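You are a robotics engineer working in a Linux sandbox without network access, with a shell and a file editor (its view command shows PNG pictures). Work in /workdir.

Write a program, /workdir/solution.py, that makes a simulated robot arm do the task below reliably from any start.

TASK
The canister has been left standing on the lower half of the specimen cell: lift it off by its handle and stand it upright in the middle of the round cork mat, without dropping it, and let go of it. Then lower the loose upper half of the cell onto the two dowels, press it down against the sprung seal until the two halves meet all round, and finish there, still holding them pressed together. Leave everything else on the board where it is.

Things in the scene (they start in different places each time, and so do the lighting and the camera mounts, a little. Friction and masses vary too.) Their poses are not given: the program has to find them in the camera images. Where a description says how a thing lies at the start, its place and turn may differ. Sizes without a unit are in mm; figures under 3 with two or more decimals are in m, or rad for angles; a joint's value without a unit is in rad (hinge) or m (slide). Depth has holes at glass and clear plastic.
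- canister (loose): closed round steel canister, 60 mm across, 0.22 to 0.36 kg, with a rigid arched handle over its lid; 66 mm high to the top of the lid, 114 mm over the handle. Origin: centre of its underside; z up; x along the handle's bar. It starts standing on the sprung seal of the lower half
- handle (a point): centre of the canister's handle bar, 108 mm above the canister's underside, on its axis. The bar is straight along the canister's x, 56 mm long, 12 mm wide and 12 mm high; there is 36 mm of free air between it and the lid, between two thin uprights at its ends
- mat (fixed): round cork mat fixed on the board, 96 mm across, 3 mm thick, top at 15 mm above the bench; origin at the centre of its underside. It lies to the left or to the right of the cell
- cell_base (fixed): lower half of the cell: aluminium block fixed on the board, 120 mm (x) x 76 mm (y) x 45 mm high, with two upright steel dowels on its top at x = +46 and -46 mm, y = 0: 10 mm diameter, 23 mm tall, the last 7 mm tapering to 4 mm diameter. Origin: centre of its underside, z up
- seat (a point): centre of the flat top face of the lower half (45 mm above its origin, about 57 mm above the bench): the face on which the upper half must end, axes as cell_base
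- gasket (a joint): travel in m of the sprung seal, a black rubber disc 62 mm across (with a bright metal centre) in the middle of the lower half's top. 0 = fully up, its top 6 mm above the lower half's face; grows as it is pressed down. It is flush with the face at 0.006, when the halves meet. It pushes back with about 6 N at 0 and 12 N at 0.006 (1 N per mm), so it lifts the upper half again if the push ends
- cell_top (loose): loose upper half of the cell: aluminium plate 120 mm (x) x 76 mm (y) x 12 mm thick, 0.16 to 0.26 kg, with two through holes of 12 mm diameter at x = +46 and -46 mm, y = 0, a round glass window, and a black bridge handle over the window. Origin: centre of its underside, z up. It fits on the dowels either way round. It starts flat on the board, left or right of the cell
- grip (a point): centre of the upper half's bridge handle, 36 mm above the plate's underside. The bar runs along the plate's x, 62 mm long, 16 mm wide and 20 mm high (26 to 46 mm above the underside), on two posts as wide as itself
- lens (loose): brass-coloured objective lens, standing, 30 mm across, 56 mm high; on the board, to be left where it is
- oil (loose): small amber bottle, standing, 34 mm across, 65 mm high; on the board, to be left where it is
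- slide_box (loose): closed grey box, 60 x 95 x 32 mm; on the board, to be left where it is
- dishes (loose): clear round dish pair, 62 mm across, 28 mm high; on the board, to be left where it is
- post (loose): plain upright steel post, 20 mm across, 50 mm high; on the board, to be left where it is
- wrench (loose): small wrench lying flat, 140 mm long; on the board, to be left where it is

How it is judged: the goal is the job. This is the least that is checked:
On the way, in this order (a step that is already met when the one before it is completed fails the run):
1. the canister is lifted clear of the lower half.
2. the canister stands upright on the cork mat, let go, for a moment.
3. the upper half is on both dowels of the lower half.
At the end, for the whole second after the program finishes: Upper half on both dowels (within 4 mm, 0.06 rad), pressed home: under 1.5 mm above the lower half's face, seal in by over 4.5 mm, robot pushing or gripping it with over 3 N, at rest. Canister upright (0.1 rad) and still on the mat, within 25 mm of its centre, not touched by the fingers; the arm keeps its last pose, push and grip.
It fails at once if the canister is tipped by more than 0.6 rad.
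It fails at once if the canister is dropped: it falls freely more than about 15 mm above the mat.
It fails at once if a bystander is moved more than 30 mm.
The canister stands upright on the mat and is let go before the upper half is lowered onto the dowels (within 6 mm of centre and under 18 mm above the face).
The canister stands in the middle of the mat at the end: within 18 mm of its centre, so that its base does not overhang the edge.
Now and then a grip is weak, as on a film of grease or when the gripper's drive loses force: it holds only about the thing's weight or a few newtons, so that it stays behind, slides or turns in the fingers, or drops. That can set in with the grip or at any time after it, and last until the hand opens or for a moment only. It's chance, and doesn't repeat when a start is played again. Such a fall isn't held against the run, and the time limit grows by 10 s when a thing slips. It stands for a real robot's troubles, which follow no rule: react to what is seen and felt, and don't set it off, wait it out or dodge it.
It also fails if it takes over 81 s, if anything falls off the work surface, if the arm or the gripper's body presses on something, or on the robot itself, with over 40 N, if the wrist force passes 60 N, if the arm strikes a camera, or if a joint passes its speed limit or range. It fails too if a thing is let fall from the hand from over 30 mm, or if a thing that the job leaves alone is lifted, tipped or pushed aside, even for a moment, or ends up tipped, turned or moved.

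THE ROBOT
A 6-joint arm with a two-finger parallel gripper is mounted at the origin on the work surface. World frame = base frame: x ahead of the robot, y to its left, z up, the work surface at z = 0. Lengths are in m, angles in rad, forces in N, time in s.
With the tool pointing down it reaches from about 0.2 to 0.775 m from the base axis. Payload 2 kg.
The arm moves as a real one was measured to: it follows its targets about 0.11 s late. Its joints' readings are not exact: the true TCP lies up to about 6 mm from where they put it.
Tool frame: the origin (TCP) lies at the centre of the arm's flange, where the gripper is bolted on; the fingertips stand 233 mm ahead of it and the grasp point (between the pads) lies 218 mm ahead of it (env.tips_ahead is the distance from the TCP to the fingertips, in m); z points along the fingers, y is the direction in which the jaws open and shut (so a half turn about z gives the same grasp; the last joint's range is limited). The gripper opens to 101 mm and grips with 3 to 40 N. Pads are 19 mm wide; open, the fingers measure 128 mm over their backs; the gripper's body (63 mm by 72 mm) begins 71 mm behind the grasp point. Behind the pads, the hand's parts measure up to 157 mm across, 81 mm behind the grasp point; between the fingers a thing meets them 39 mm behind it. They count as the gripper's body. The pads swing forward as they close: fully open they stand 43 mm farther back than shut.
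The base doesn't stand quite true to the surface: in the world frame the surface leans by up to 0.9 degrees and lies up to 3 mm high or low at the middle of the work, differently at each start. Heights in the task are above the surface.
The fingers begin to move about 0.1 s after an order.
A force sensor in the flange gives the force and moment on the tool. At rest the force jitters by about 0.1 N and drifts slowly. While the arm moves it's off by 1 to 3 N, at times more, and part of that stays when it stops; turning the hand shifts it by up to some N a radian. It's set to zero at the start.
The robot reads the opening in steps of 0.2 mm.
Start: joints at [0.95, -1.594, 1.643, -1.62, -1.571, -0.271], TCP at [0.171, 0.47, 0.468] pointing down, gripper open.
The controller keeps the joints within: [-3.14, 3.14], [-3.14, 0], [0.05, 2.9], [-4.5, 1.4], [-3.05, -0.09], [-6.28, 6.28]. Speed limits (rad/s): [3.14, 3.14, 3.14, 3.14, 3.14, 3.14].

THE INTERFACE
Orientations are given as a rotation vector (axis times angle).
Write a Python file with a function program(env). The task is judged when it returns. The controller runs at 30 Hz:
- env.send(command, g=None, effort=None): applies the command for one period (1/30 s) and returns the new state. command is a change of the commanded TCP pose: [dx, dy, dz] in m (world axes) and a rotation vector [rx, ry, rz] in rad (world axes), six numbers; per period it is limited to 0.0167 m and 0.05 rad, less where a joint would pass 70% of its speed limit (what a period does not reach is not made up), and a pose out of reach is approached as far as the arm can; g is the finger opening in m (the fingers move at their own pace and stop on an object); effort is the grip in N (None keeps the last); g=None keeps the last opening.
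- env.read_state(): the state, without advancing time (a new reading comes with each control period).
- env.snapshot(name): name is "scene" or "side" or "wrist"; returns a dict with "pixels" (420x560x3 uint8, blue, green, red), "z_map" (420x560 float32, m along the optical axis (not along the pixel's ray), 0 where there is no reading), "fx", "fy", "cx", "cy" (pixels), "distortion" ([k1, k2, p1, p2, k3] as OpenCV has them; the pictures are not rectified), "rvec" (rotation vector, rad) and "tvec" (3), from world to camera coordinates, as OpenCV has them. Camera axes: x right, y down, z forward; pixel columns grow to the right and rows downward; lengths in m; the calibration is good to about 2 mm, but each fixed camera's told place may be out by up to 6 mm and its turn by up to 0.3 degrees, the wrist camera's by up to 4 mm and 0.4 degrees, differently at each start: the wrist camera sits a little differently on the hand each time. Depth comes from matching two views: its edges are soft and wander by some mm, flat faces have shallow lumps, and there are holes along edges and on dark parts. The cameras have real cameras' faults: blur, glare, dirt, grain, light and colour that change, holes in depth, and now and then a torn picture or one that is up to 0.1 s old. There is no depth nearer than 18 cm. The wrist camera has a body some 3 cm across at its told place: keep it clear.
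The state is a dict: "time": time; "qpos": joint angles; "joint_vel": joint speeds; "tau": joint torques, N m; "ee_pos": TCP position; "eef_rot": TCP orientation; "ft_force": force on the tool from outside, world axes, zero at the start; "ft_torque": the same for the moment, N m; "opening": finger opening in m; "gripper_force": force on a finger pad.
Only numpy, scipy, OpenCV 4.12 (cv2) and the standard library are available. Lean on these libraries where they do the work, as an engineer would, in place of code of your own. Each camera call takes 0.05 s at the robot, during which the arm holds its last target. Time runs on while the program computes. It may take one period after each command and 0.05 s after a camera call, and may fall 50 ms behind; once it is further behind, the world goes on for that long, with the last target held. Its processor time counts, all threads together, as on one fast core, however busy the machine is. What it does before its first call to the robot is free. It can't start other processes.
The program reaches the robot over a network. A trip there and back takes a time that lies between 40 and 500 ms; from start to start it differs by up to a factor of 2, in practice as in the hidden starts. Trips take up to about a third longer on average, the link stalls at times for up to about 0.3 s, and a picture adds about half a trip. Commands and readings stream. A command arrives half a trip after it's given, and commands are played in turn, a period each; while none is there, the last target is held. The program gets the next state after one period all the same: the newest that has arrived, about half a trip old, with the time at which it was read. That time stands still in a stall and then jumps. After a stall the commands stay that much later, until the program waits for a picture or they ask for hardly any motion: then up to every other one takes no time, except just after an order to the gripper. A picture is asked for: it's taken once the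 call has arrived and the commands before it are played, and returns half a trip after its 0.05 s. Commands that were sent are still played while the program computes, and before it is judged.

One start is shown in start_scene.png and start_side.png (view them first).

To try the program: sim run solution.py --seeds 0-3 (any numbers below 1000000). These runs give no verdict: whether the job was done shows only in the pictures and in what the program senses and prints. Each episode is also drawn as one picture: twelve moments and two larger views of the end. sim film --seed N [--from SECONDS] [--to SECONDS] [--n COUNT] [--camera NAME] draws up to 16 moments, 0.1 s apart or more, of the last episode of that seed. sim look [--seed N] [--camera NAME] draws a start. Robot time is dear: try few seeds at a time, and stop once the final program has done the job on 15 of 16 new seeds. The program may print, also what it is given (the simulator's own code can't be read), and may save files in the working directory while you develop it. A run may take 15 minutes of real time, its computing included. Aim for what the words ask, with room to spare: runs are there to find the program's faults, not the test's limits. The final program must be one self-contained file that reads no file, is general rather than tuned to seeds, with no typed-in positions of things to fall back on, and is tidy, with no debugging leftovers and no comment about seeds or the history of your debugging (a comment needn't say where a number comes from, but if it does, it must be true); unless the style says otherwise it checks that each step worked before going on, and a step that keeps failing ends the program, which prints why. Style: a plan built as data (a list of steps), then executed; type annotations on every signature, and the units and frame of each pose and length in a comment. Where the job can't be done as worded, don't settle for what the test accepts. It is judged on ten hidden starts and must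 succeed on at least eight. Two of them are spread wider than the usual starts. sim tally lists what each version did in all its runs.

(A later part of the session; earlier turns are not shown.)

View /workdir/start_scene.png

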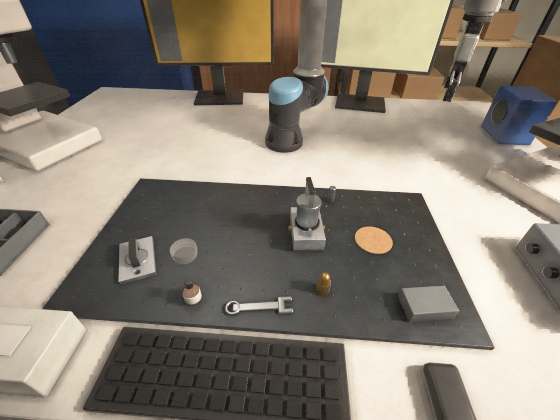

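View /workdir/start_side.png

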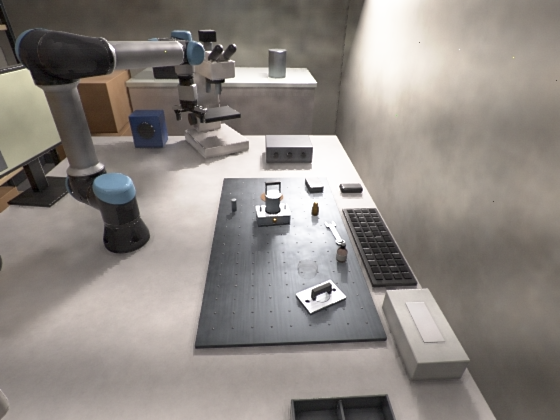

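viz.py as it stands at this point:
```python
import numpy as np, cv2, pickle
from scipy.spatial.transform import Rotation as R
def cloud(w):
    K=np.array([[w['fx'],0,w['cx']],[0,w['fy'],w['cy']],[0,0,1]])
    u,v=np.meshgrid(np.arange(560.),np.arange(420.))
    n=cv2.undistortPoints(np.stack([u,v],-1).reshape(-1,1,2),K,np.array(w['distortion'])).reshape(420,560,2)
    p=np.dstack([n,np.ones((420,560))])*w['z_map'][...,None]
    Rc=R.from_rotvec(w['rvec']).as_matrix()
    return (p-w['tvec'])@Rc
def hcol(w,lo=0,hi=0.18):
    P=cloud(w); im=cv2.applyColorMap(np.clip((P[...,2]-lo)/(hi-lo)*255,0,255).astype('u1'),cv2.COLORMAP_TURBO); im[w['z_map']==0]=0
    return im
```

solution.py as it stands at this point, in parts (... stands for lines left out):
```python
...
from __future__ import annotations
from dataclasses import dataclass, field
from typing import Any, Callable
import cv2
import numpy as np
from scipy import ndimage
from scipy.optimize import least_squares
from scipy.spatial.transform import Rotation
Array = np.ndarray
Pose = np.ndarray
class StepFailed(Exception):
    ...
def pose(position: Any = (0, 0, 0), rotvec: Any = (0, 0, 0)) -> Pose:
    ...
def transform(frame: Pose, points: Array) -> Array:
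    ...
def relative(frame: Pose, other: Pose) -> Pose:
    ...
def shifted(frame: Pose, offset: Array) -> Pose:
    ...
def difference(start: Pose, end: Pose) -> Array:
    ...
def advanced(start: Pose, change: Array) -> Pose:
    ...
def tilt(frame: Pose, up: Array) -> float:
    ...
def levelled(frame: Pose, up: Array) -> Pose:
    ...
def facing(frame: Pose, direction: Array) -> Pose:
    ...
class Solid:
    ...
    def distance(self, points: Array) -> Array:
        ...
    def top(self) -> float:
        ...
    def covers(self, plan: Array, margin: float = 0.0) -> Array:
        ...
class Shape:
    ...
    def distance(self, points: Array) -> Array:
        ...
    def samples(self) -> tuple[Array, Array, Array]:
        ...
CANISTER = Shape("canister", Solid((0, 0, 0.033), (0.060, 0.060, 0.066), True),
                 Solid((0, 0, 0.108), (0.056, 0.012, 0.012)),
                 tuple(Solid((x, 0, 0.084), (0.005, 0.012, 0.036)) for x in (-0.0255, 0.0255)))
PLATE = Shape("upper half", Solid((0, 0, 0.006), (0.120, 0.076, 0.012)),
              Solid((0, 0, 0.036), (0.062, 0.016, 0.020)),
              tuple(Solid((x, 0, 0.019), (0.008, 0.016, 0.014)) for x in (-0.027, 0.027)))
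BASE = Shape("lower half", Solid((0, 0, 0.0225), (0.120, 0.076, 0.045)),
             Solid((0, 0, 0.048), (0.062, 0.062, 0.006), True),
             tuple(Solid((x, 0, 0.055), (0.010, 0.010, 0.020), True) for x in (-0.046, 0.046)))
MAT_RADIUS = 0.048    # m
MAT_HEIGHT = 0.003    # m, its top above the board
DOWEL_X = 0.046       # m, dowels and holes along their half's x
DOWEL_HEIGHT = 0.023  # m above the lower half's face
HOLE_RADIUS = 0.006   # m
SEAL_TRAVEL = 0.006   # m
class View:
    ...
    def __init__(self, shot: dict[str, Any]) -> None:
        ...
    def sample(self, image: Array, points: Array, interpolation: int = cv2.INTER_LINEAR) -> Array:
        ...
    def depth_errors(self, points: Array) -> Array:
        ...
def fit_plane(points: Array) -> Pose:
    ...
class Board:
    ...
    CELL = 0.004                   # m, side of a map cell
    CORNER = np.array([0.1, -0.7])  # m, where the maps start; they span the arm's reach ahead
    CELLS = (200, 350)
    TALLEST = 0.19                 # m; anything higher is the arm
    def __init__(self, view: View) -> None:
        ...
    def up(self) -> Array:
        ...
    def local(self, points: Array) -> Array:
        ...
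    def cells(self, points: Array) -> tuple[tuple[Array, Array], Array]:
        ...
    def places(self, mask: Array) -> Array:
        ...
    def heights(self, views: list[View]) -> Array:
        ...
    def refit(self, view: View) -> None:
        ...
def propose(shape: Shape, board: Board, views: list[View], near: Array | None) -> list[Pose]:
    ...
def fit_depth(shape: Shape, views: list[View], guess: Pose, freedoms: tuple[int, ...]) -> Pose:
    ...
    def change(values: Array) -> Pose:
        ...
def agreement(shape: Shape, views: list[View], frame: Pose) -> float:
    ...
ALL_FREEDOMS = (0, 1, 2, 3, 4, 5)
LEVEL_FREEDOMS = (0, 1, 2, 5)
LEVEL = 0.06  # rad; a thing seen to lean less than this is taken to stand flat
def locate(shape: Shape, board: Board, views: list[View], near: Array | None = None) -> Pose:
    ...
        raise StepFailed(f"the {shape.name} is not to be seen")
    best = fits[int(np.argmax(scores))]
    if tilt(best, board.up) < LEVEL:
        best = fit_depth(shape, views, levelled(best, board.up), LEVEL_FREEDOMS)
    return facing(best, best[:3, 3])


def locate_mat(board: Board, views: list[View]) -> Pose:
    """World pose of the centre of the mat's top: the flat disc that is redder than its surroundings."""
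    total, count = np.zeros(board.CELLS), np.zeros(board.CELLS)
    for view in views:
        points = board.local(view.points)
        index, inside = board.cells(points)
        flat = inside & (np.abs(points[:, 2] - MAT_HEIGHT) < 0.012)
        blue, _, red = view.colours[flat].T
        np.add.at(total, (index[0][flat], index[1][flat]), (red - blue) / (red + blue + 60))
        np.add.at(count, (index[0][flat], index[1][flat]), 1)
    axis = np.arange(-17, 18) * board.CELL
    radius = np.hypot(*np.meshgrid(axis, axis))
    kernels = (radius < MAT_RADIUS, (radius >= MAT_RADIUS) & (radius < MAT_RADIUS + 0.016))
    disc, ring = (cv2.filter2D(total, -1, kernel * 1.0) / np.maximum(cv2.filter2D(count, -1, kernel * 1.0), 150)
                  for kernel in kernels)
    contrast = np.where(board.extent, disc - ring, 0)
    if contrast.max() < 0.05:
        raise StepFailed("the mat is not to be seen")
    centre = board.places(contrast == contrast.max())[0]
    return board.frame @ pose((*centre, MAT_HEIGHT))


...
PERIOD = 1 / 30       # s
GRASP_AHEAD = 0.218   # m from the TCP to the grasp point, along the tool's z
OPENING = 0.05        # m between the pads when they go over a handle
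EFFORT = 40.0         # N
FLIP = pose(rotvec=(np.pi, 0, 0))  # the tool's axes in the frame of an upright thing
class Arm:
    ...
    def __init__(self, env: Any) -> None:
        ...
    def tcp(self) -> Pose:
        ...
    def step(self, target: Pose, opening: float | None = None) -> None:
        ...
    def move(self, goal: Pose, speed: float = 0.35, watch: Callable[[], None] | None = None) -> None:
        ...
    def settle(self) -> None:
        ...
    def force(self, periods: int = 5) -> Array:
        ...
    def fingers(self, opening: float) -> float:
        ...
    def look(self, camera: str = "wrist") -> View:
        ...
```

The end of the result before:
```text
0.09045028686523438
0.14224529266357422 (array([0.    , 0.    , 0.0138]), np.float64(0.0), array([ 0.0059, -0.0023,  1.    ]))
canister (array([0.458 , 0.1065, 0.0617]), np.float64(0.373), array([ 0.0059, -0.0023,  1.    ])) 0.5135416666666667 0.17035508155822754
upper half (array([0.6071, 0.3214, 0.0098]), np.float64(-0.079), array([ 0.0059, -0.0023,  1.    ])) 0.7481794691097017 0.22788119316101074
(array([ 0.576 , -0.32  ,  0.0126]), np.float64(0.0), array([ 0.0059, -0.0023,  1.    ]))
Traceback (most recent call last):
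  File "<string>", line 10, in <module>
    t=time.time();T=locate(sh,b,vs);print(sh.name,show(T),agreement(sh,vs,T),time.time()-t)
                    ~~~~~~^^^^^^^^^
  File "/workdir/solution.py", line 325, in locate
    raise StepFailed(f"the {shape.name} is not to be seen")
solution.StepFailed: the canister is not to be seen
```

```bash
cd /workdir; python3 -c "
from solution import *
import pickle,time
np.set_printoptions(precision=4,suppress=True)
def show(T): return T[:3,3], round(float(np.arctan2(T[1,0],T[0,0])),3), T[:3,2]
d=pickle.load(open('data/p0_0.pkl','rb'))
v=View(d['scene']);b=Board(v)
o,l=pickle.load(open('data/p1.pkl','rb'))
for n,w,s in o[:4]:
    vs=[View(w)];b.refit(vs[0]);sh=PLATE if n[0]=='p' else CANISTER
    t=time.time();T=locate(sh,b,vs);print(sh.name,show(T),agreement(sh,vs,T),time.time()-t, b.local(T[:3,3]))
    print('  free',show(fit_depth(sh,vs,T,ALL_FREEDOMS)))
    if n=='cell':print(show(locate_mat(b,vs)))
"
```

```text
upper half (array([0.6002, 0.3281, 0.0143]), -0.071, array([ 0.013 , -0.0024,  0.9999])) 1.0 0.24648451805114746 [ 0.6002  0.3281 -0.0001]
  free (array([0.6001, 0.3282, 0.0143]), -0.072, array([ 0.0137, -0.0046,  0.9999]))
upper half (array([0.6005, 0.3281, 0.0143]), -0.062, array([ 0.0133, -0.0024,  0.9999])) 0.9777777777777777 0.3026096820831299 [0.6005 0.3281 0.    ]
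  free (array([0.6005, 0.3281, 0.0143]), -0.065, array([ 0.0158, -0.0033,  0.9999]))
canister (array([0.4504, 0.1116, 0.0655]), 0.253, array([ 0.0138, -0.0015,  0.9999])) 0.8577336641852771 0.16814804077148438 [0.4497 0.1117 0.0499]
  free (array([0.4494, 0.1108, 0.0656]), 0.253, array([0.0352, 0.0111, 0.9993]))
(array([ 0.568 , -0.316 ,  0.0163]), 0.0, array([ 0.0138, -0.0015,  0.9999]))
canister (array([0.4509, 0.1117, 0.0655]), 0.266, array([ 0.0138, -0.0016,  0.9999])) 0.9138888888888889 0.20691728591918945 [0.4503 0.1117 0.05  ]
  free (array([0.4488, 0.112 , 0.0657]), 0.281, array([ 0.0498, -0.0045,  0.9988]))
```

```bash
cd /workdir; python3 - <<'E'
s=open('solution.py').read()
edge='''
def ring(centre_x: float, radius: float, z: float, count: int) -> Array:
    """Edge samples round a circle: rows of x, y, z (m, thing's frame) and the outward x, y normal."""
    angle = np.linspace(0, 2 * np.pi, count, endpoint=False)
    cos, sin = np.cos(angle), np.sin(angle)
    return np.c_[centre_x + radius * cos, radius * sin, np.full(count, z), cos, sin]


def rim(body: Solid) -> Array:
    """Edge samples, as in `ring`, along the upper edges of a box."""
    x, y = body.size[0] / 2, body.size[1] / 2
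    return np.array([(t, s * y, body.top, 0, s) for s in (-1, 1) for t in np.arange(0.004 - x, x - 0.003, 0.002)]
                    + [(s * x, t, body.top, s, 0) for s in (-1, 1) for t in np.arange(0.004 - y, y - 0.003, 0.002)])


def fit_edges(view: View, guess: Pose, edges: Array) -> tuple[Pose, float]:
    """World pose, slid and turned in its own plane, that lays `edges` on the picture's edges.

    Also returns the share of the samples that then lie within 0.8 mm of an edge."""
    grey = cv2.GaussianBlur(np.sqrt(view.pixels.mean(axis=2)), (0, 0), 0.6)
    points, normals = edges[:, :3], np.c_[edges[:, 3:], np.zeros(len(edges))]
    design = np.c_[edges[:, 3:], np.cross(points, normals)[:, 2], np.ones(len(edges))]
    for reach in (0.005, 0.003, 0.002):  # m searched on each side of an edge
        offsets = np.arange(-reach, reach + 1e-6, 0.0001)
        probes = transform(guess, points[:, None] + offsets[:, None] * normals[:, None])
        profiles = np.nan_to_num(view.sample(grey, probes, cv2.INTER_CUBIC))
        slopes = ndimage.gaussian_filter1d(profiles, 3, axis=1, order=1, mode="nearest")
        found = offsets[np.argmax(np.abs(slopes), axis=1)]
        fit = least_squares(lambda k: np.r_[design @ k - found, k[3]], np.zeros(4), loss="cauchy",
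                            f_scale=reach / 6, x_scale=(0.001, 0.001, 0.02, 0.001))
        guess = guess @ pose((*fit.x[:2], 0), (0, 0, fit.x[2]))
    return guess, float(np.mean(np.abs(fit.fun) < 0.0008))

'''
s=s.replace("\ndef locate_mat(",edge+"\ndef locate_mat(")
s+='''

# ------------------------------------------------------------------- the job

TRAVEL_HEIGHT = 0.44  # m, TCP above the board with the hand empty: the tips clear the canister
PRESS_FORCE = 22.0    # N; the seal takes about 12 N when flush


@dataclass
class Job:
    """The robot and what is known of the scene."""
    arm: Arm
    board: Board | None = None
    poses: dict[Shape, Pose] = field(default_factory=dict)  # world frame
    mat: Pose | None = None                                 # world frame, centre of its top
    held: Pose | None = None                                # the thing in the hand, tool frame


def height(job: Job, frame: Pose) -> float:
    """Height (m) of the world pose `frame` above the board."""
    return float(job.board.local(frame[:3, 3])[2])


def at_height(job: Job, frame: Pose, level: float) -> Pose:
    """The world pose `frame` raised or lowered to `level` (m above the board)."""
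    return shifted(frame, job.board.up * (level - height(job, frame)))


def travel(job: Job, goal: Pose) -> None:
    """Take the empty hand to the world pose `goal`, passing above everything on the board."""
    arm = job.arm
    if np.linalg.norm(difference(arm.target, goal)[:2]) > 0.08:
        if height(job, arm.target) < TRAVEL_HEIGHT - 0.02:
            arm.move(at_height(job, arm.target, TRAVEL_HEIGHT))
        if height(job, goal) < TRAVEL_HEIGHT - 0.02:
            arm.move(at_height(job, goal, TRAVEL_HEIGHT))
    arm.move(goal)
    arm.settle()


def view_from_above(job: Job, thing: Pose, top: float) -> View:
    """Wrist picture of the thing at the world pose `thing`, whose top is `top` (m) above its origin."""
    level = facing(levelled(thing, job.board.up), thing[:3, 3])
    travel(job, level @ pose((-0.06, 0, top + 0.29)) @ FLIP)
    view = job.arm.look()
    job.board.refit(view)
    return view


def survey(job: Job) -> None:
    """Find the board, the canister, the mat and the upper half with the scene camera."""
    job.arm.step(job.arm.target, OPENING)
    views = [job.arm.look("scene")]
    job.board = Board(views[0])
    job.poses[CANISTER] = locate(CANISTER, job.board, views)
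    job.poses[BASE] = at_height(job, job.poses[CANISTER], 0)
    job.poses[PLATE] = locate(PLATE, job.board, views)
    job.mat = locate_mat(job.board, views)


def sight_mat(job: Job) -> None:
    view = view_from_above(job, job.mat, 0.14)
    job.mat = locate_mat(job.board, [view])


def sight(job: Job, shape: Shape) -> None:
    view = view_from_above(job, job.poses[shape], shape.crown.top)
    job.poses[shape] = locate(shape, job.board, [view], job.poses[shape][:3, 3])
    if shape is not CANISTER:
        print("depth", job.poses[shape][:3, 3], job.poses[shape][:2, 0])
        job.poses[shape], q = fit_edges(view, job.poses[shape], rim(shape.body))
        print("edges", job.poses[shape][:3, 3], job.poses[shape][:2, 0], q)


def grip(job: Job, shape: Shape) -> None:
    arm = job.arm
    grasp = pose((0, 0, shape.crown.centre[2] + GRASP_AHEAD - 0.002)) @ FLIP
    goal = job.poses[shape] @ grasp
    arm.move(goal @ pose((0, 0, -0.045)))
    arm.move(goal, 0.12)
    arm.settle()
    print("before", arm.force())
    print("width", arm.fingers(0.0), arm.force())
    job.held = np.linalg.inv(grasp)


def lift(job: Job, shape: Shape) -> None:
    arm = job.arm
    arm.move(shifted(arm.target, job.board.up * 0.05), 0.12)
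    arm.settle()
    print("lifted", arm.force())
    in_hand(job, shape)


def in_hand(job: Job, shape: Shape) -> None:
    view = job.arm.look()
    seen = fit_depth(shape, [view], job.arm.tcp @ job.held, ALL_FREEDOMS)
    print("in hand", difference(np.eye(4), relative(job.arm.tcp @ job.held, seen)))
    if shape is PLATE:
        seen = fit_depth(shape, [view], job.arm.tcp @ job.held, LEVEL_FREEDOMS)
        edges = rim(shape.body)
        seen, q = fit_edges(view, seen, edges[edges[:, 0] > 0.0])
        print("edges", difference(np.eye(4), relative(job.arm.tcp @ job.held, seen)), q)
        job.held = relative(job.arm.tcp, seen)


def lower(job: Job, distance: float, speed: float, limit: float) -> None:
    arm = job.arm
    zero = arm.force()
    for _ in range(int(distance / speed / PERIOD)):
        f = arm.state["ft_force"] - zero
        if f[2] > limit:
            break
        side = np.sign(f[:2]) * np.maximum(np.abs(f[:2]) - 2, 0) * 0.0002 * PERIOD
        arm.step(shifted(arm.target, np.r_[side, 0] - job.board.up * speed * PERIOD))
    print("lowered", arm.force(15) - zero, height(job, arm.target @ job.held), height(job, arm.tcp @ job.held))


def program(env: Any) -> None:
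    np.set_printoptions(precision=4, suppress=True)
    job = Job(Arm(env))
    arm = job.arm
    survey(job)
    sight_mat(job)
    sight(job, CANISTER)
    grip(job, CANISTER)
    lift(job, CANISTER)
    goal = facing(job.mat, (arm.target @ job.held)[:3, 0]) @ np.linalg.inv(job.held)
    arm.move(at_height(job, goal, height(job, arm.target)), 0.25)
    arm.move(shifted(goal, job.board.up * 0.008), 0.15)
    arm.settle()
    in_hand(job, CANISTER)
    lower(job, 0.016, 0.008, 5)
    arm.fingers(OPENING)
    arm.move(shifted(arm.target, job.board.up * 0.05))
    job.poses[CANISTER] = job.mat
    sight(job, CANISTER)
    print("off", relative(job.mat, job.poses[CANISTER])[:3, 3], arm.state["time"])
    sight(job, BASE)
    sight(job, BASE)
    sight(job, PLATE)
    grip(job, PLATE)
    lift(job, PLATE)
    goal = facing(job.poses[BASE], arm.target[:3, 0]) @ pose((0, 0, 0.045)) @ np.linalg.inv(job.held)
    arm.move(at_height(job, arm.target, height(job, goal) + 0.04))
    arm.move(shifted(goal, job.board.up * 0.04), 0.25)
    arm.settle()
    held = job.held
    in_hand(job, PLATE)
    job.held = held
    arm.move(shifted(goal, job.board.up * 0.026), 0.1)
    arm.settle()
    lower(job, 0.034, 0.006, 20)
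    in_hand(job, PLATE)
    print(relative(job.poses[BASE], arm.tcp @ job.held), arm.state["time"])
'''
open('solution.py','w').write(s)
E
cat solution.py harness_tail.py > dev.py; sim run dev.py --seeds 1-2
```

```text
seed 1: ran (42.78 s, 2.74 s of it while the program computed)
  peaks (forces smoothed over 0.04 s; joint_speed as a share of its limit): {'wrist_N': 54.36, 'joint_speed': 0.35}
  printed:
    before [-4.4683 -0.6276  0.203 ]
    width 0.01067 [-5.1595 -2.2319  2.6109]
    lifted [-4.4549 -0.4268 -3.7363]
    in hand [-0.0024  0.0012  0.     -0.0076  0.0356  0.0064]
    in hand [-0.0026  0.001  -0.     -0.009   0.0375  0.0527]
    lowered [-3.1338  0.4524 15.6076] 0.002562905683978923 0.0038625502682646806
    off [ 0.0005  0.0017 -0.0011] 19.4917
    depth [0.453  0.1123 0.0152] [0.9187 0.3948]
    edges [0.4531 0.1125 0.0152] [0.9206 0.3903] 1.0
    depth [0.4527 0.1122 0.0152] [0.9187 0.3948]
    edges [0.4528 0.1123 0.0152] [0.9203 0.3911] 1.0
    depth [0.6013 0.3284 0.014 ] [ 0.9973 -0.0718]
    edges [0.6017 0.3287 0.014 ] [ 0.9977 -0.0661] 0.9675675675675676
    before [-5.9566  0.0948  0.3484]
    width 0.014938 [-6.0617  0.1092  2.6669]
    lifted [-6.194   0.2454 -2.5358]
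    in hand [-0.0004  0.0022 -0.0001  0.0018  0.0074 -0.0065]
    edges [ 0.0004  0.0028 -0.0003  0.     -0.     -0.0007] 1.0
    in hand [-0.0003 -0.0007  0.0003  0.0015  0.0096  0.0097]
    edges [-0.     -0.0001  0.      0.      0.      0.0031] 1.0
    lowered [-12.5747   0.1687  43.2677] 0.041534514617624335 0.044310768367680164
    in hand [-0.0008 -0.0004  0.0004  0.0042  0.0137  0.0073]
    edges [ 0.      0.0001  0.0001 -0.      0.      0.0034] 1.0
    [[ 1.     -0.0037 -0.0053  0.0011]
     [ 0.0037  1.      0.0029 -0.0005]
     [ 0.0053 -0.0029  1.      0.0444]
     [ 0.      0.      0.      1.    ]] 41.1
    rec 3
seed 2: ran (41.28 s, 2.8 s of it while the program computed)
  peaks (forces smoothed over 0.04 s; joint_speed as a share of its limit): {'wrist_N': 49.38, 'joint_speed': 0.37}
  printed:
    before [-3.0621 -0.0661  0.3501]
    width 0.010864 [-1.7262  0.9514  2.1428]
    lifted [-2.9145 -0.1261 -3.3258]
    in hand [-0.0034 -0.0001  0.0002  0.0104  0.0414 -0.0178]
    in hand [-0.0037  0.0001  0.0003  0.0102  0.0466 -0.0187]
    lowered [-4.2786  1.0462 19.0235] 0.001074603162522109 0.0025019627401862265
    off [-0.0001 -0.0008 -0.0009] 16.925
    depth [ 0.5203 -0.0095  0.0123] [ 0.9304 -0.3666]
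    edges [ 0.5204 -0.009   0.0123] [ 0.9305 -0.3664] 1.0
    depth [ 0.5196 -0.012   0.0122] [ 0.9311 -0.3649]
    edges [ 0.5197 -0.0115  0.0122] [ 0.9308 -0.3656] 1.0
    depth [ 0.5072 -0.2546  0.0097] [ 0.9247 -0.3806]
    edges [ 0.5077 -0.2543  0.0097] [ 0.9257 -0.3784] 1.0
    before [-2.3085 -0.7856  0.1915]
    width 0.014938 [-2.8092 -0.4137  3.6541]
    lifted [-2.6384 -1.0119 -2.6719]
    in hand [-0.0003 -0.0017  0.0001 -0.0011  0.0099  0.0064]
    edges [-0.     -0.0006 -0.0001  0.      0.     -0.0054] 1.0
    in hand [-0.0002 -0.0004  0.0002 -0.0005  0.0093  0.0158]
    edges [-0.     -0.     -0.      0.      0.      0.0027] 0.9680851063829787
    lowered [-13.675    3.0725  38.819 ] 0.04243197552198681 0.04514953318647011
    in hand [-0.0003 -0.0011  0.0003  0.0002  0.015   0.0158]
    edges [-0.     -0.     -0.     -0.      0.      0.0017] 1.0
    [[ 1.     -0.002  -0.0051  0.0008]
     [ 0.002   1.     -0.0002  0.    ]
     [ 0.0051  0.0002  1.      0.0445]
     [ 0.      0.      0.      1.    ]] 39.5583
    rec 2
seed 1 drawn, picture: /workdir/pics/film_4_1.png
seed 2 drawn, picture: /workdir/pics/film_4_2.png
2 run
```

View /workdir/pics/film_4_1.png

```bash
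cd /workdir; python3 -c "
from viz import *
np.set_printoptions(precision=2,suppress=True,linewidth=200)
sh,l=pickle.load(open('data/r3.pkl','rb'))
print([(i,s[1][:2]) for i,s in enumerate(sh)])
c=l[0][2]['ee_pos']+np.cumsum([x[0][:3] for x in l],0)
for i in range(len(l)-185,len(l),2):
    s=l[i][2]; print(round(s['time'],2),c[i]*1000,(s['ee_pos']-c[i])*1000,s['ft_force'],s['ft_torque'])
ims=[cv2.resize(sh[i][2]['pixels'][60:300,160:420],None,fx=2.4,fy=2.4,interpolation=cv2.INTER_CUBIC) for i in (3,6,8,9,10,11)]
cv2.imwrite('m.png',np.vstack([np.hstack(ims[:3]),np.hstack(ims[3:])]))
"
```

View /workdir/m.png

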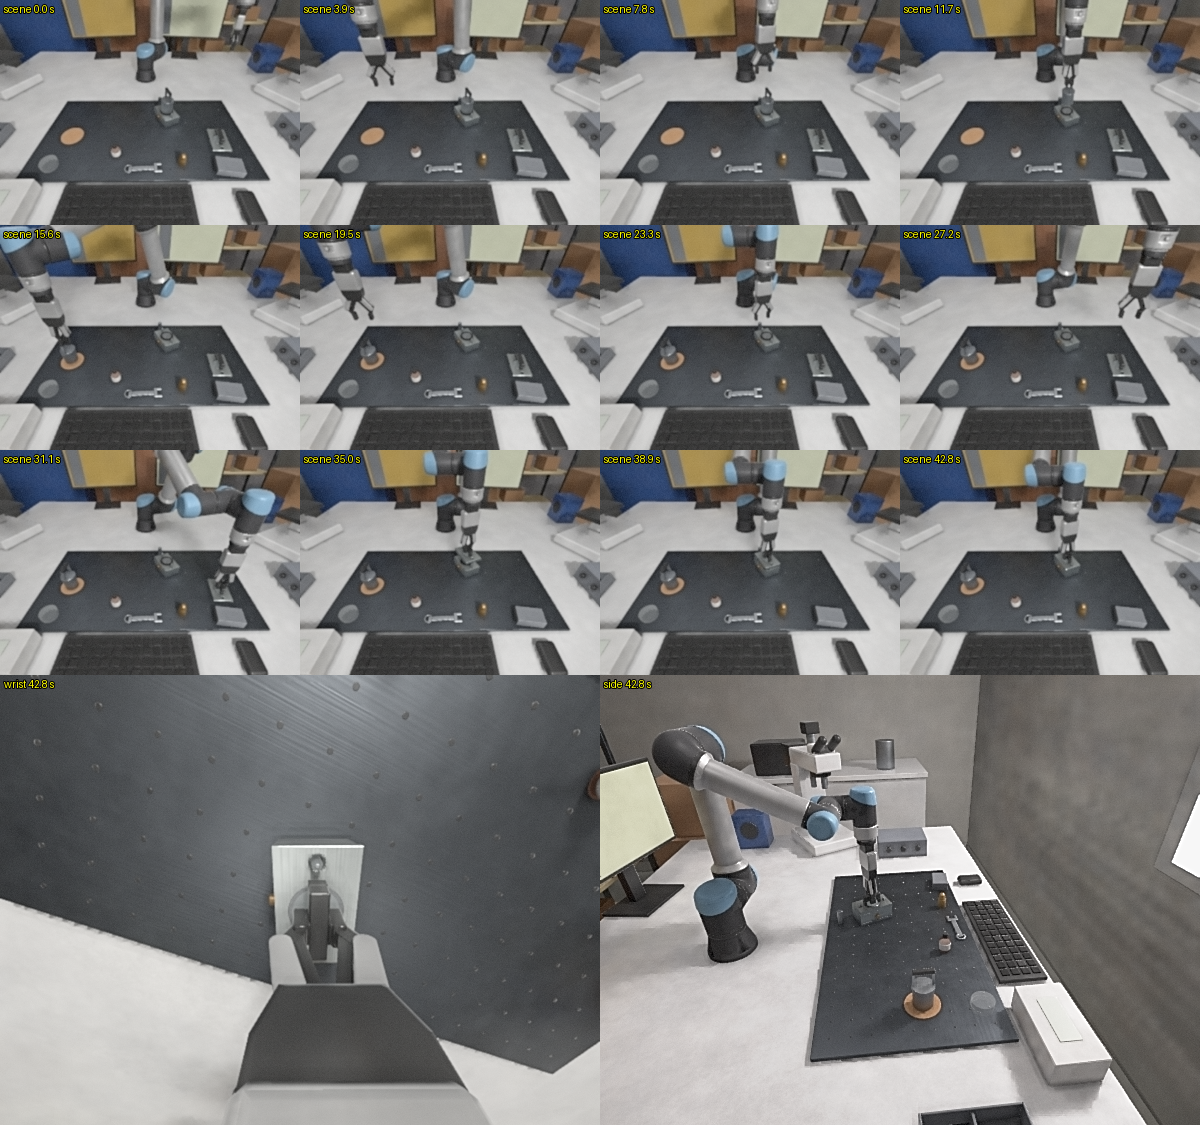

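```text
[(0, ['survey', 'program']), (1, ['view_from_above', 'sight_mat']), (2, ['view_from_above', 'sight']), (3, ['in_hand', 'lift']), (4, ['in_hand', 'program']), (5, ['view_from_above', 'sight']), (6, ['view_from_above', 'sight']), (7, ['view_from_above', 'sight']), (8, ['view_from_above', 'sight']), (9, ['in_hand', 'lift']), (10, ['in_hand', 'program']), (11, ['in_hand', 'program'])]
34.72 [458.36 109.02 352.41] [-0.01  0.02 -0.14] [-3.61 -0.52 -1.96] [-0.01 -0.01  0.  ]
35.04 [458.34 109.02 350.36] [ 0.   -0.01  1.89] [-3.5  -0.45 -1.97] [-0.   -0.01 -0.  ]
35.11 [458.27 109.04 345.41] [ 0.07 -0.02  6.7 ] [-3.67 -0.56 -1.35] [-0.02  0.01 -0.01]
35.17 [458.21 109.05 340.46] [ 0.13 -0.03 10.42] [-3.75 -1.05 -0.89] [-0.01 -0.01  0.01]
35.23 [458.18 109.06 338.41] [ 0.11 -0.02  9.09] [-4.49 -0.9  -1.43] [-0.01 -0.01 -0.  ]
35.3 [458.18 109.06 338.41] [ 0.04 -0.01  4.81] [-3.52 -0.84 -2.14] [-0.01 -0.02 -0.01]
35.37 [458.18 109.06 338.41] [-0.04  0.01  1.49] [-4.09 -0.54 -2.81] [-0.01 -0.   -0.01]
35.42 [458.18 109.06 338.41] [-0.05  0.    0.31] [-3.64 -0.76 -1.86] [-0.01 -0.01 -0.01]
35.5 [458.18 109.06 338.41] [-0.04  0.01 -0.09] [-3.92 -1.26 -1.71] [-0.01 -0.   -0.  ]
35.58 [458.18 109.06 338.41] [-0.04  0.   -0.17] [-4.01 -0.85 -1.69] [-0.01 -0.02 -0.01]
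35.63 [458.18 109.06 338.41] [-0.03 -0.01 -0.16] [-3.94 -1.07 -1.82] [-0.01 -0.   -0.01]
35.71 [458.18 109.06 338.41] [-0.03 -0.01 -0.15] [-4.13 -1.08 -1.68] [-0.01 -0.01 -0.01]
35.77 [458.18 109.06 338.01] [-0.03 -0.    0.24] [-4.07 -0.96 -1.93] [-0.01 -0.01  0.  ]
35.83 [458.17 109.06 337.61] [-0.03  0.01  0.62] [-4.15 -0.69 -1.76] [-0.   -0.01 -0.01]
35.89 [458.17 109.06 337.21] [-0.02 -0.    0.88] [-4.26 -0.92 -1.52] [-0.01 -0.01 -0.01]
35.97 [458.16 109.07 336.81] [-0.02 -0.01  0.91] [-4.13 -1.   -1.49] [-0.01 -0.02 -0.  ]
36.03 [458.16 109.07 336.41] [-0.02 -0.01  0.94] [-4.09 -0.95 -1.65] [-0.02 -0.01 -0.01]
36.1 [458.15 109.07 336.01] [-0.02 -0.    0.94] [-4.13 -0.84 -1.67] [-0.01 -0.01 -0.01]
36.16 [458.15 109.07 335.61] [-0.02  0.01  0.99] [-4.03 -0.71 -1.86] [-0.01 -0.   -0.02]
36.24 [458.14 109.07 335.21] [-0.03 -0.    0.89] [-4.16 -0.77 -1.64] [-0.01 -0.01 -0.01]
36.31 [458.14 109.07 334.81] [-0.03 -0.01  0.88] [-4.   -0.81 -1.79] [-0.01 -0.01 -0.01]
36.37 [458.13 109.07 334.41] [-0.03  0.01  0.95] [-4.18 -1.17 -1.55] [-0.02 -0.01 -0.01]
36.44 [458.13 109.07 334.01] [-0.02 -0.01  0.89] [-4.26 -1.05 -1.6 ] [-0.01 -0.01 -0.01]
36.5 [458.12 109.08 333.61] [-0.03 -0.    0.95] [-3.83 -0.84 -1.83] [-0.02 -0.01 -0.01]
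36.57 [458.12 109.08 333.21] [-0.03  0.    0.93] [-3.78 -0.84 -1.87] [-0.01 -0.   -0.01]
36.62 [458.11 109.08 332.81] [-0.02  0.01  0.98] [-3.98 -0.91 -1.83] [-0.01 -0.02 -0.  ]
36.7 [458.1  109.08 332.41] [-0.02 -0.01  0.94] [-3.92 -1.07 -1.48] [-0.01 -0.01 -0.01]
36.77 [458.1  109.08 332.01] [-0.03 -0.    0.94] [-3.43 -0.93 -1.73] [-0.01 -0.01 -0.01]
36.83 [458.09 109.08 331.61] [-0.03  0.01  0.94] [-4.02 -1.26 -1.84] [-0.02 -0.01 -0.01]
36.9 [458.09 109.08 331.21] [-0.03 -0.    0.94] [-4.06 -1.26 -1.76] [-0.02 -0.01 -0.01]
36.96 [458.08 109.08 330.81] [-0.02 -0.    1.  ] [-3.81 -0.93 -1.25] [-0.02 -0.02 -0.01]
37.03 [458.08 109.09 330.41] [-0.02  0.01  0.94] [-3.79 -1.27 -1.53] [-0.02 -0.01 -0.01]
37.1 [458.07 109.09 330.01] [-0.03  0.    0.94] [-3.74 -1.01 -1.46] [-0.01 -0.01 -0.02]
37.17 [458.07 109.09 329.61] [-0.02 -0.01  0.93] [-3.7  -0.8  -1.64] [-0.01 -0.01 -0.01]
37.23 [458.06 109.09 329.21] [-0.03  0.    0.93] [-4.   -0.98 -1.63] [-0.01 -0.01 -0.01]
37.29 [458.06 109.09 328.81] [-0.03 -0.    0.98] [-3.68 -0.86 -1.64] [-0.02 -0.02 -0.01]
37.37 [458.05 109.09 328.41] [-0.03 -0.    0.94] [-3.64 -0.41 -1.61] [-0.01 -0.02 -0.01]
37.44 [458.05 109.09 328.01] [-0.03 -0.    0.9 ] [-3.69 -0.76 -1.79] [-0.01 -0.01 -0.01]
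37.5 [458.04 109.09 327.61] [-0.03 -0.    0.94] [-3.54 -0.6  -1.76] [-0.01 -0.02 -0.  ]
37.58 [458.04 109.1  327.21] [-0.03 -0.01  0.9 ] [-3.56 -0.9  -1.94] [-0.01 -0.   -0.01]
37.62 [458.03 109.1  326.81] [-0.03 -0.    0.99] [-3.44 -0.8  -1.64] [-0.01 -0.02 -0.01]
37.71 [458.03 109.1  326.41] [-0.03  0.01  0.89] [-3.92 -0.72 -1.95] [-0.02 -0.01  0.  ]
37.77 [458.02 109.1  326.01] [-0.02 -0.    0.95] [-3.73 -1.08 -1.92] [-0.   -0.02 -0.01]
37.81 [458.02 109.1  325.61] [-0.03 -0.01  1.09] [-3.62 -0.71 -1.61] [-0.01 -0.01 -0.02]
37.89 [458.01 109.1  325.21] [-0.03 -0.01  0.97] [-3.8  -0.67 -1.62] [-0.01 -0.   -0.01]
37.97 [458.01 109.1  324.81] [-0.03 -0.    0.95] [-3.84 -0.61 -1.86] [-0.01 -0.01  0.01]
38.04 [458.   109.1  324.41] [-0.03  0.01  0.9 ] [-4.06 -0.61 -1.85] [-0.   -0.01 -0.  ]
38.11 [458.   109.11 324.01] [-0.03 -0.01  0.89] [-3.92 -0.69 -1.87] [-0.01 -0.01 -0.  ]
38.17 [457.99 109.11 323.61] [-0.03 -0.    0.94] [-3.49 -0.59 -1.75] [-0.02 -0.01 -0.01]
38.23 [457.99 109.11 323.21] [-0.02 -0.01  0.94] [-3.24 -0.67 -2.02] [-0.02 -0.01 -0.01]
38.3 [457.98 109.11 322.81] [-0.03 -0.01  0.95] [-3.51 -0.87 -1.77] [-0.01 -0.01 -0.01]
38.37 [457.98 109.11 322.41] [-0.03 -0.    0.93] [-3.51 -1.14 -1.58] [-0.01 -0.02 -0.  ]
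38.43 [457.97 109.11 322.01] [-0.03  0.01  0.96] [-3.5  -0.95 -1.7 ] [-0.01 -0.02 -0.02]
38.49 [457.96 109.11 321.61] [-0.03 -0.    0.99] [-3.34 -0.9  -1.84] [-0.02 -0.01 -0.01]
38.57 [457.96 109.11 321.21] [-0.04  0.    0.95] [-3.32 -1.06 -1.81] [-0.   -0.02 -0.01]
38.63 [457.95 109.12 320.81] [-0.02 -0.01  0.93] [-3.43 -0.72 -1.86] [-0.01 -0.02 -0.01]
38.7 [457.95 109.12 320.41] [-0.03 -0.01  0.94] [-3.63 -0.8  -1.46] [-0.02 -0.02 -0.01]
38.77 [457.94 109.12 320.01] [-0.03 -0.    0.94] [-3.56 -0.69 -1.24] [-0.02 -0.01 -0.  ]
38.83 [457.94 109.12 319.61] [-0.03 -0.01  1.  ] [-3.29 -0.65 -1.6 ] [-0.01 -0.01  0.  ]
38.9 [457.93 109.12 319.21] [-0.03 -0.    0.95] [-3.78 -0.85 -2.01] [-0.01 -0.01 -0.  ]
38.92 [457.93 109.12 318.81] [-0.02 -0.    1.24] [-3.75 -0.78 -1.75] [-0.01 -0.02 -0.01]
38.92 [457.92 109.12 318.41] [-0.02 -0.    1.64] [-3.75 -0.78 -1.75] [-0.01 -0.02 -0.01]
38.92 [457.92 109.13 318.01] [-0.01 -0.    2.04] [-3.75 -0.78 -1.75] [-0.01 -0.02 -0.01]
38.92 [457.91 109.13 317.61] [-0.01 -0.    2.44] [-3.75 -0.78 -1.75] [-0.01 -0.02 -0.01]
39.24 [457.91 109.13 317.21] [-0.02 -0.    1.85] [-3.7  -0.58 -1.41] [-0.01 -0.02  0.  ]
39.31 [457.9  109.13 316.81] [-0.01 -0.    2.13] [-3.69 -0.61 -1.43] [-0.01 -0.02 -0.  ]
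39.37 [457.9  109.13 316.41] [-0.   -0.01  2.28] [-3.59 -0.79 -1.5 ] [-0.01 -0.01 -0.  ]
39.43 [457.89 109.13 316.01] [-0.01 -0.    2.31] [-5.06 -0.57  3.57] [0.   0.47 0.  ]
39.5 [457.89 109.13 315.61] [-0.03  0.    2.49] [-6.55 -0.79  4.16] [-0.01  0.84 -0.  ]
39.57 [457.87 109.13 315.21] [-0.03  0.01  2.54] [-6.56 -0.7   4.56] [-0.02  0.89  0.  ]
39.64 [457.86 109.14 314.81] [-0.03  0.01  2.52] [-6.47 -0.82  5.07] [-0.02  0.95 -0.  ]
39.7 [457.85 109.14 314.41] [-0.03  0.01  2.58] [-6.72 -0.51  5.36] [-0.03  0.98 -0.01]
39.77 [457.83 109.14 314.01] [-0.01  0.01  2.61] [-6.83 -0.56  5.7 ] [-0.03  1.04 -0.  ]
39.84 [457.82 109.14 313.61] [-0.02  0.01  2.56] [-7.23 -0.57  5.91] [-0.03  1.11 -0.  ]
39.85 [457.79 109.14 313.21] [0.01 0.02 2.92] [-7.32 -0.74  5.87] [-0.03  1.1  -0.  ]
39.97 [457.77 109.14 312.81] [0.03 0.01 2.65] [-7.43 -0.82  6.58] [-0.04  1.17 -0.01]
40.04 [457.75 109.14 312.41] [0.03 0.02 2.63] [-7.4  -1.26  6.84] [-0.05  1.22 -0.01]
40.09 [457.72 109.14 312.01] [0.05 0.01 2.76] [-7.77 -1.06  7.17] [-0.04  1.24 -0.01]
40.17 [457.69 109.15 311.61] [0.07 0.01 2.72] [-7.84 -0.73  7.88] [-0.04  1.28 -0.  ]
40.23 [457.66 109.15 311.21] [0.08 0.02 2.75] [-7.86 -0.46  8.45] [-0.05  1.32 -0.01]
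40.3 [457.63 109.15 310.81] [0.09 0.02 2.77] [-7.88 -0.92  8.45] [-0.05  1.33 -0.01]
40.37 [457.6  109.15 310.41] [0.11 0.02 2.81] [-8.13 -1.04  8.84] [-0.05  1.35 -0.  ]
40.43 [457.57 109.15 310.01] [0.12 0.01 2.8 ] [-7.94 -0.79  9.35] [-0.05  1.36  0.  ]
40.5 [457.54 109.15 309.61] [0.13 0.01 2.83] [-7.96 -0.87  9.78] [-0.05  1.38  0.  ]
40.56 [457.5  109.15 309.21] [0.12 0.01 2.95] [-11.56  -1.08  17.56] [-0.08  2.54 -0.  ]
40.64 [457.46 109.15 309.01] [0.15 0.03 3.06] [-12.69  -0.87  24.05] [-0.05  2.98  0.  ]
40.7 [457.46 109.15 309.01] [0.16 0.04 3.03] [-13.84  -0.88  28.98] [-0.04  3.34  0.01]
40.77 [457.46 109.15 309.01] [0.16 0.06 2.97] [-15.19  -0.65  35.41] [-0.02  3.79  0.01]
40.84 [457.46 109.15 309.01] [0.17 0.06 2.9 ] [-16.22  -0.5   40.91] [0.01 4.19 0.01]
40.9 [457.46 109.15 309.01] [0.18 0.06 2.85] [-17.05  -0.48  45.77] [0.02 4.54 0.  ]
40.97 [457.46 109.15 309.01] [0.18 0.08 2.8 ] [-18.63  -0.75  51.21] [0.02 5.08 0.02]
41.03 [457.46 109.15 309.01] [0.14 0.08 2.78] [-19.21  -1.08  52.45] [0.01 5.33 0.02]
41.1 [457.46 109.15 309.01] [0.11 0.09 2.78] [-19.54  -0.95  52.38] [0.   5.36 0.01]
```

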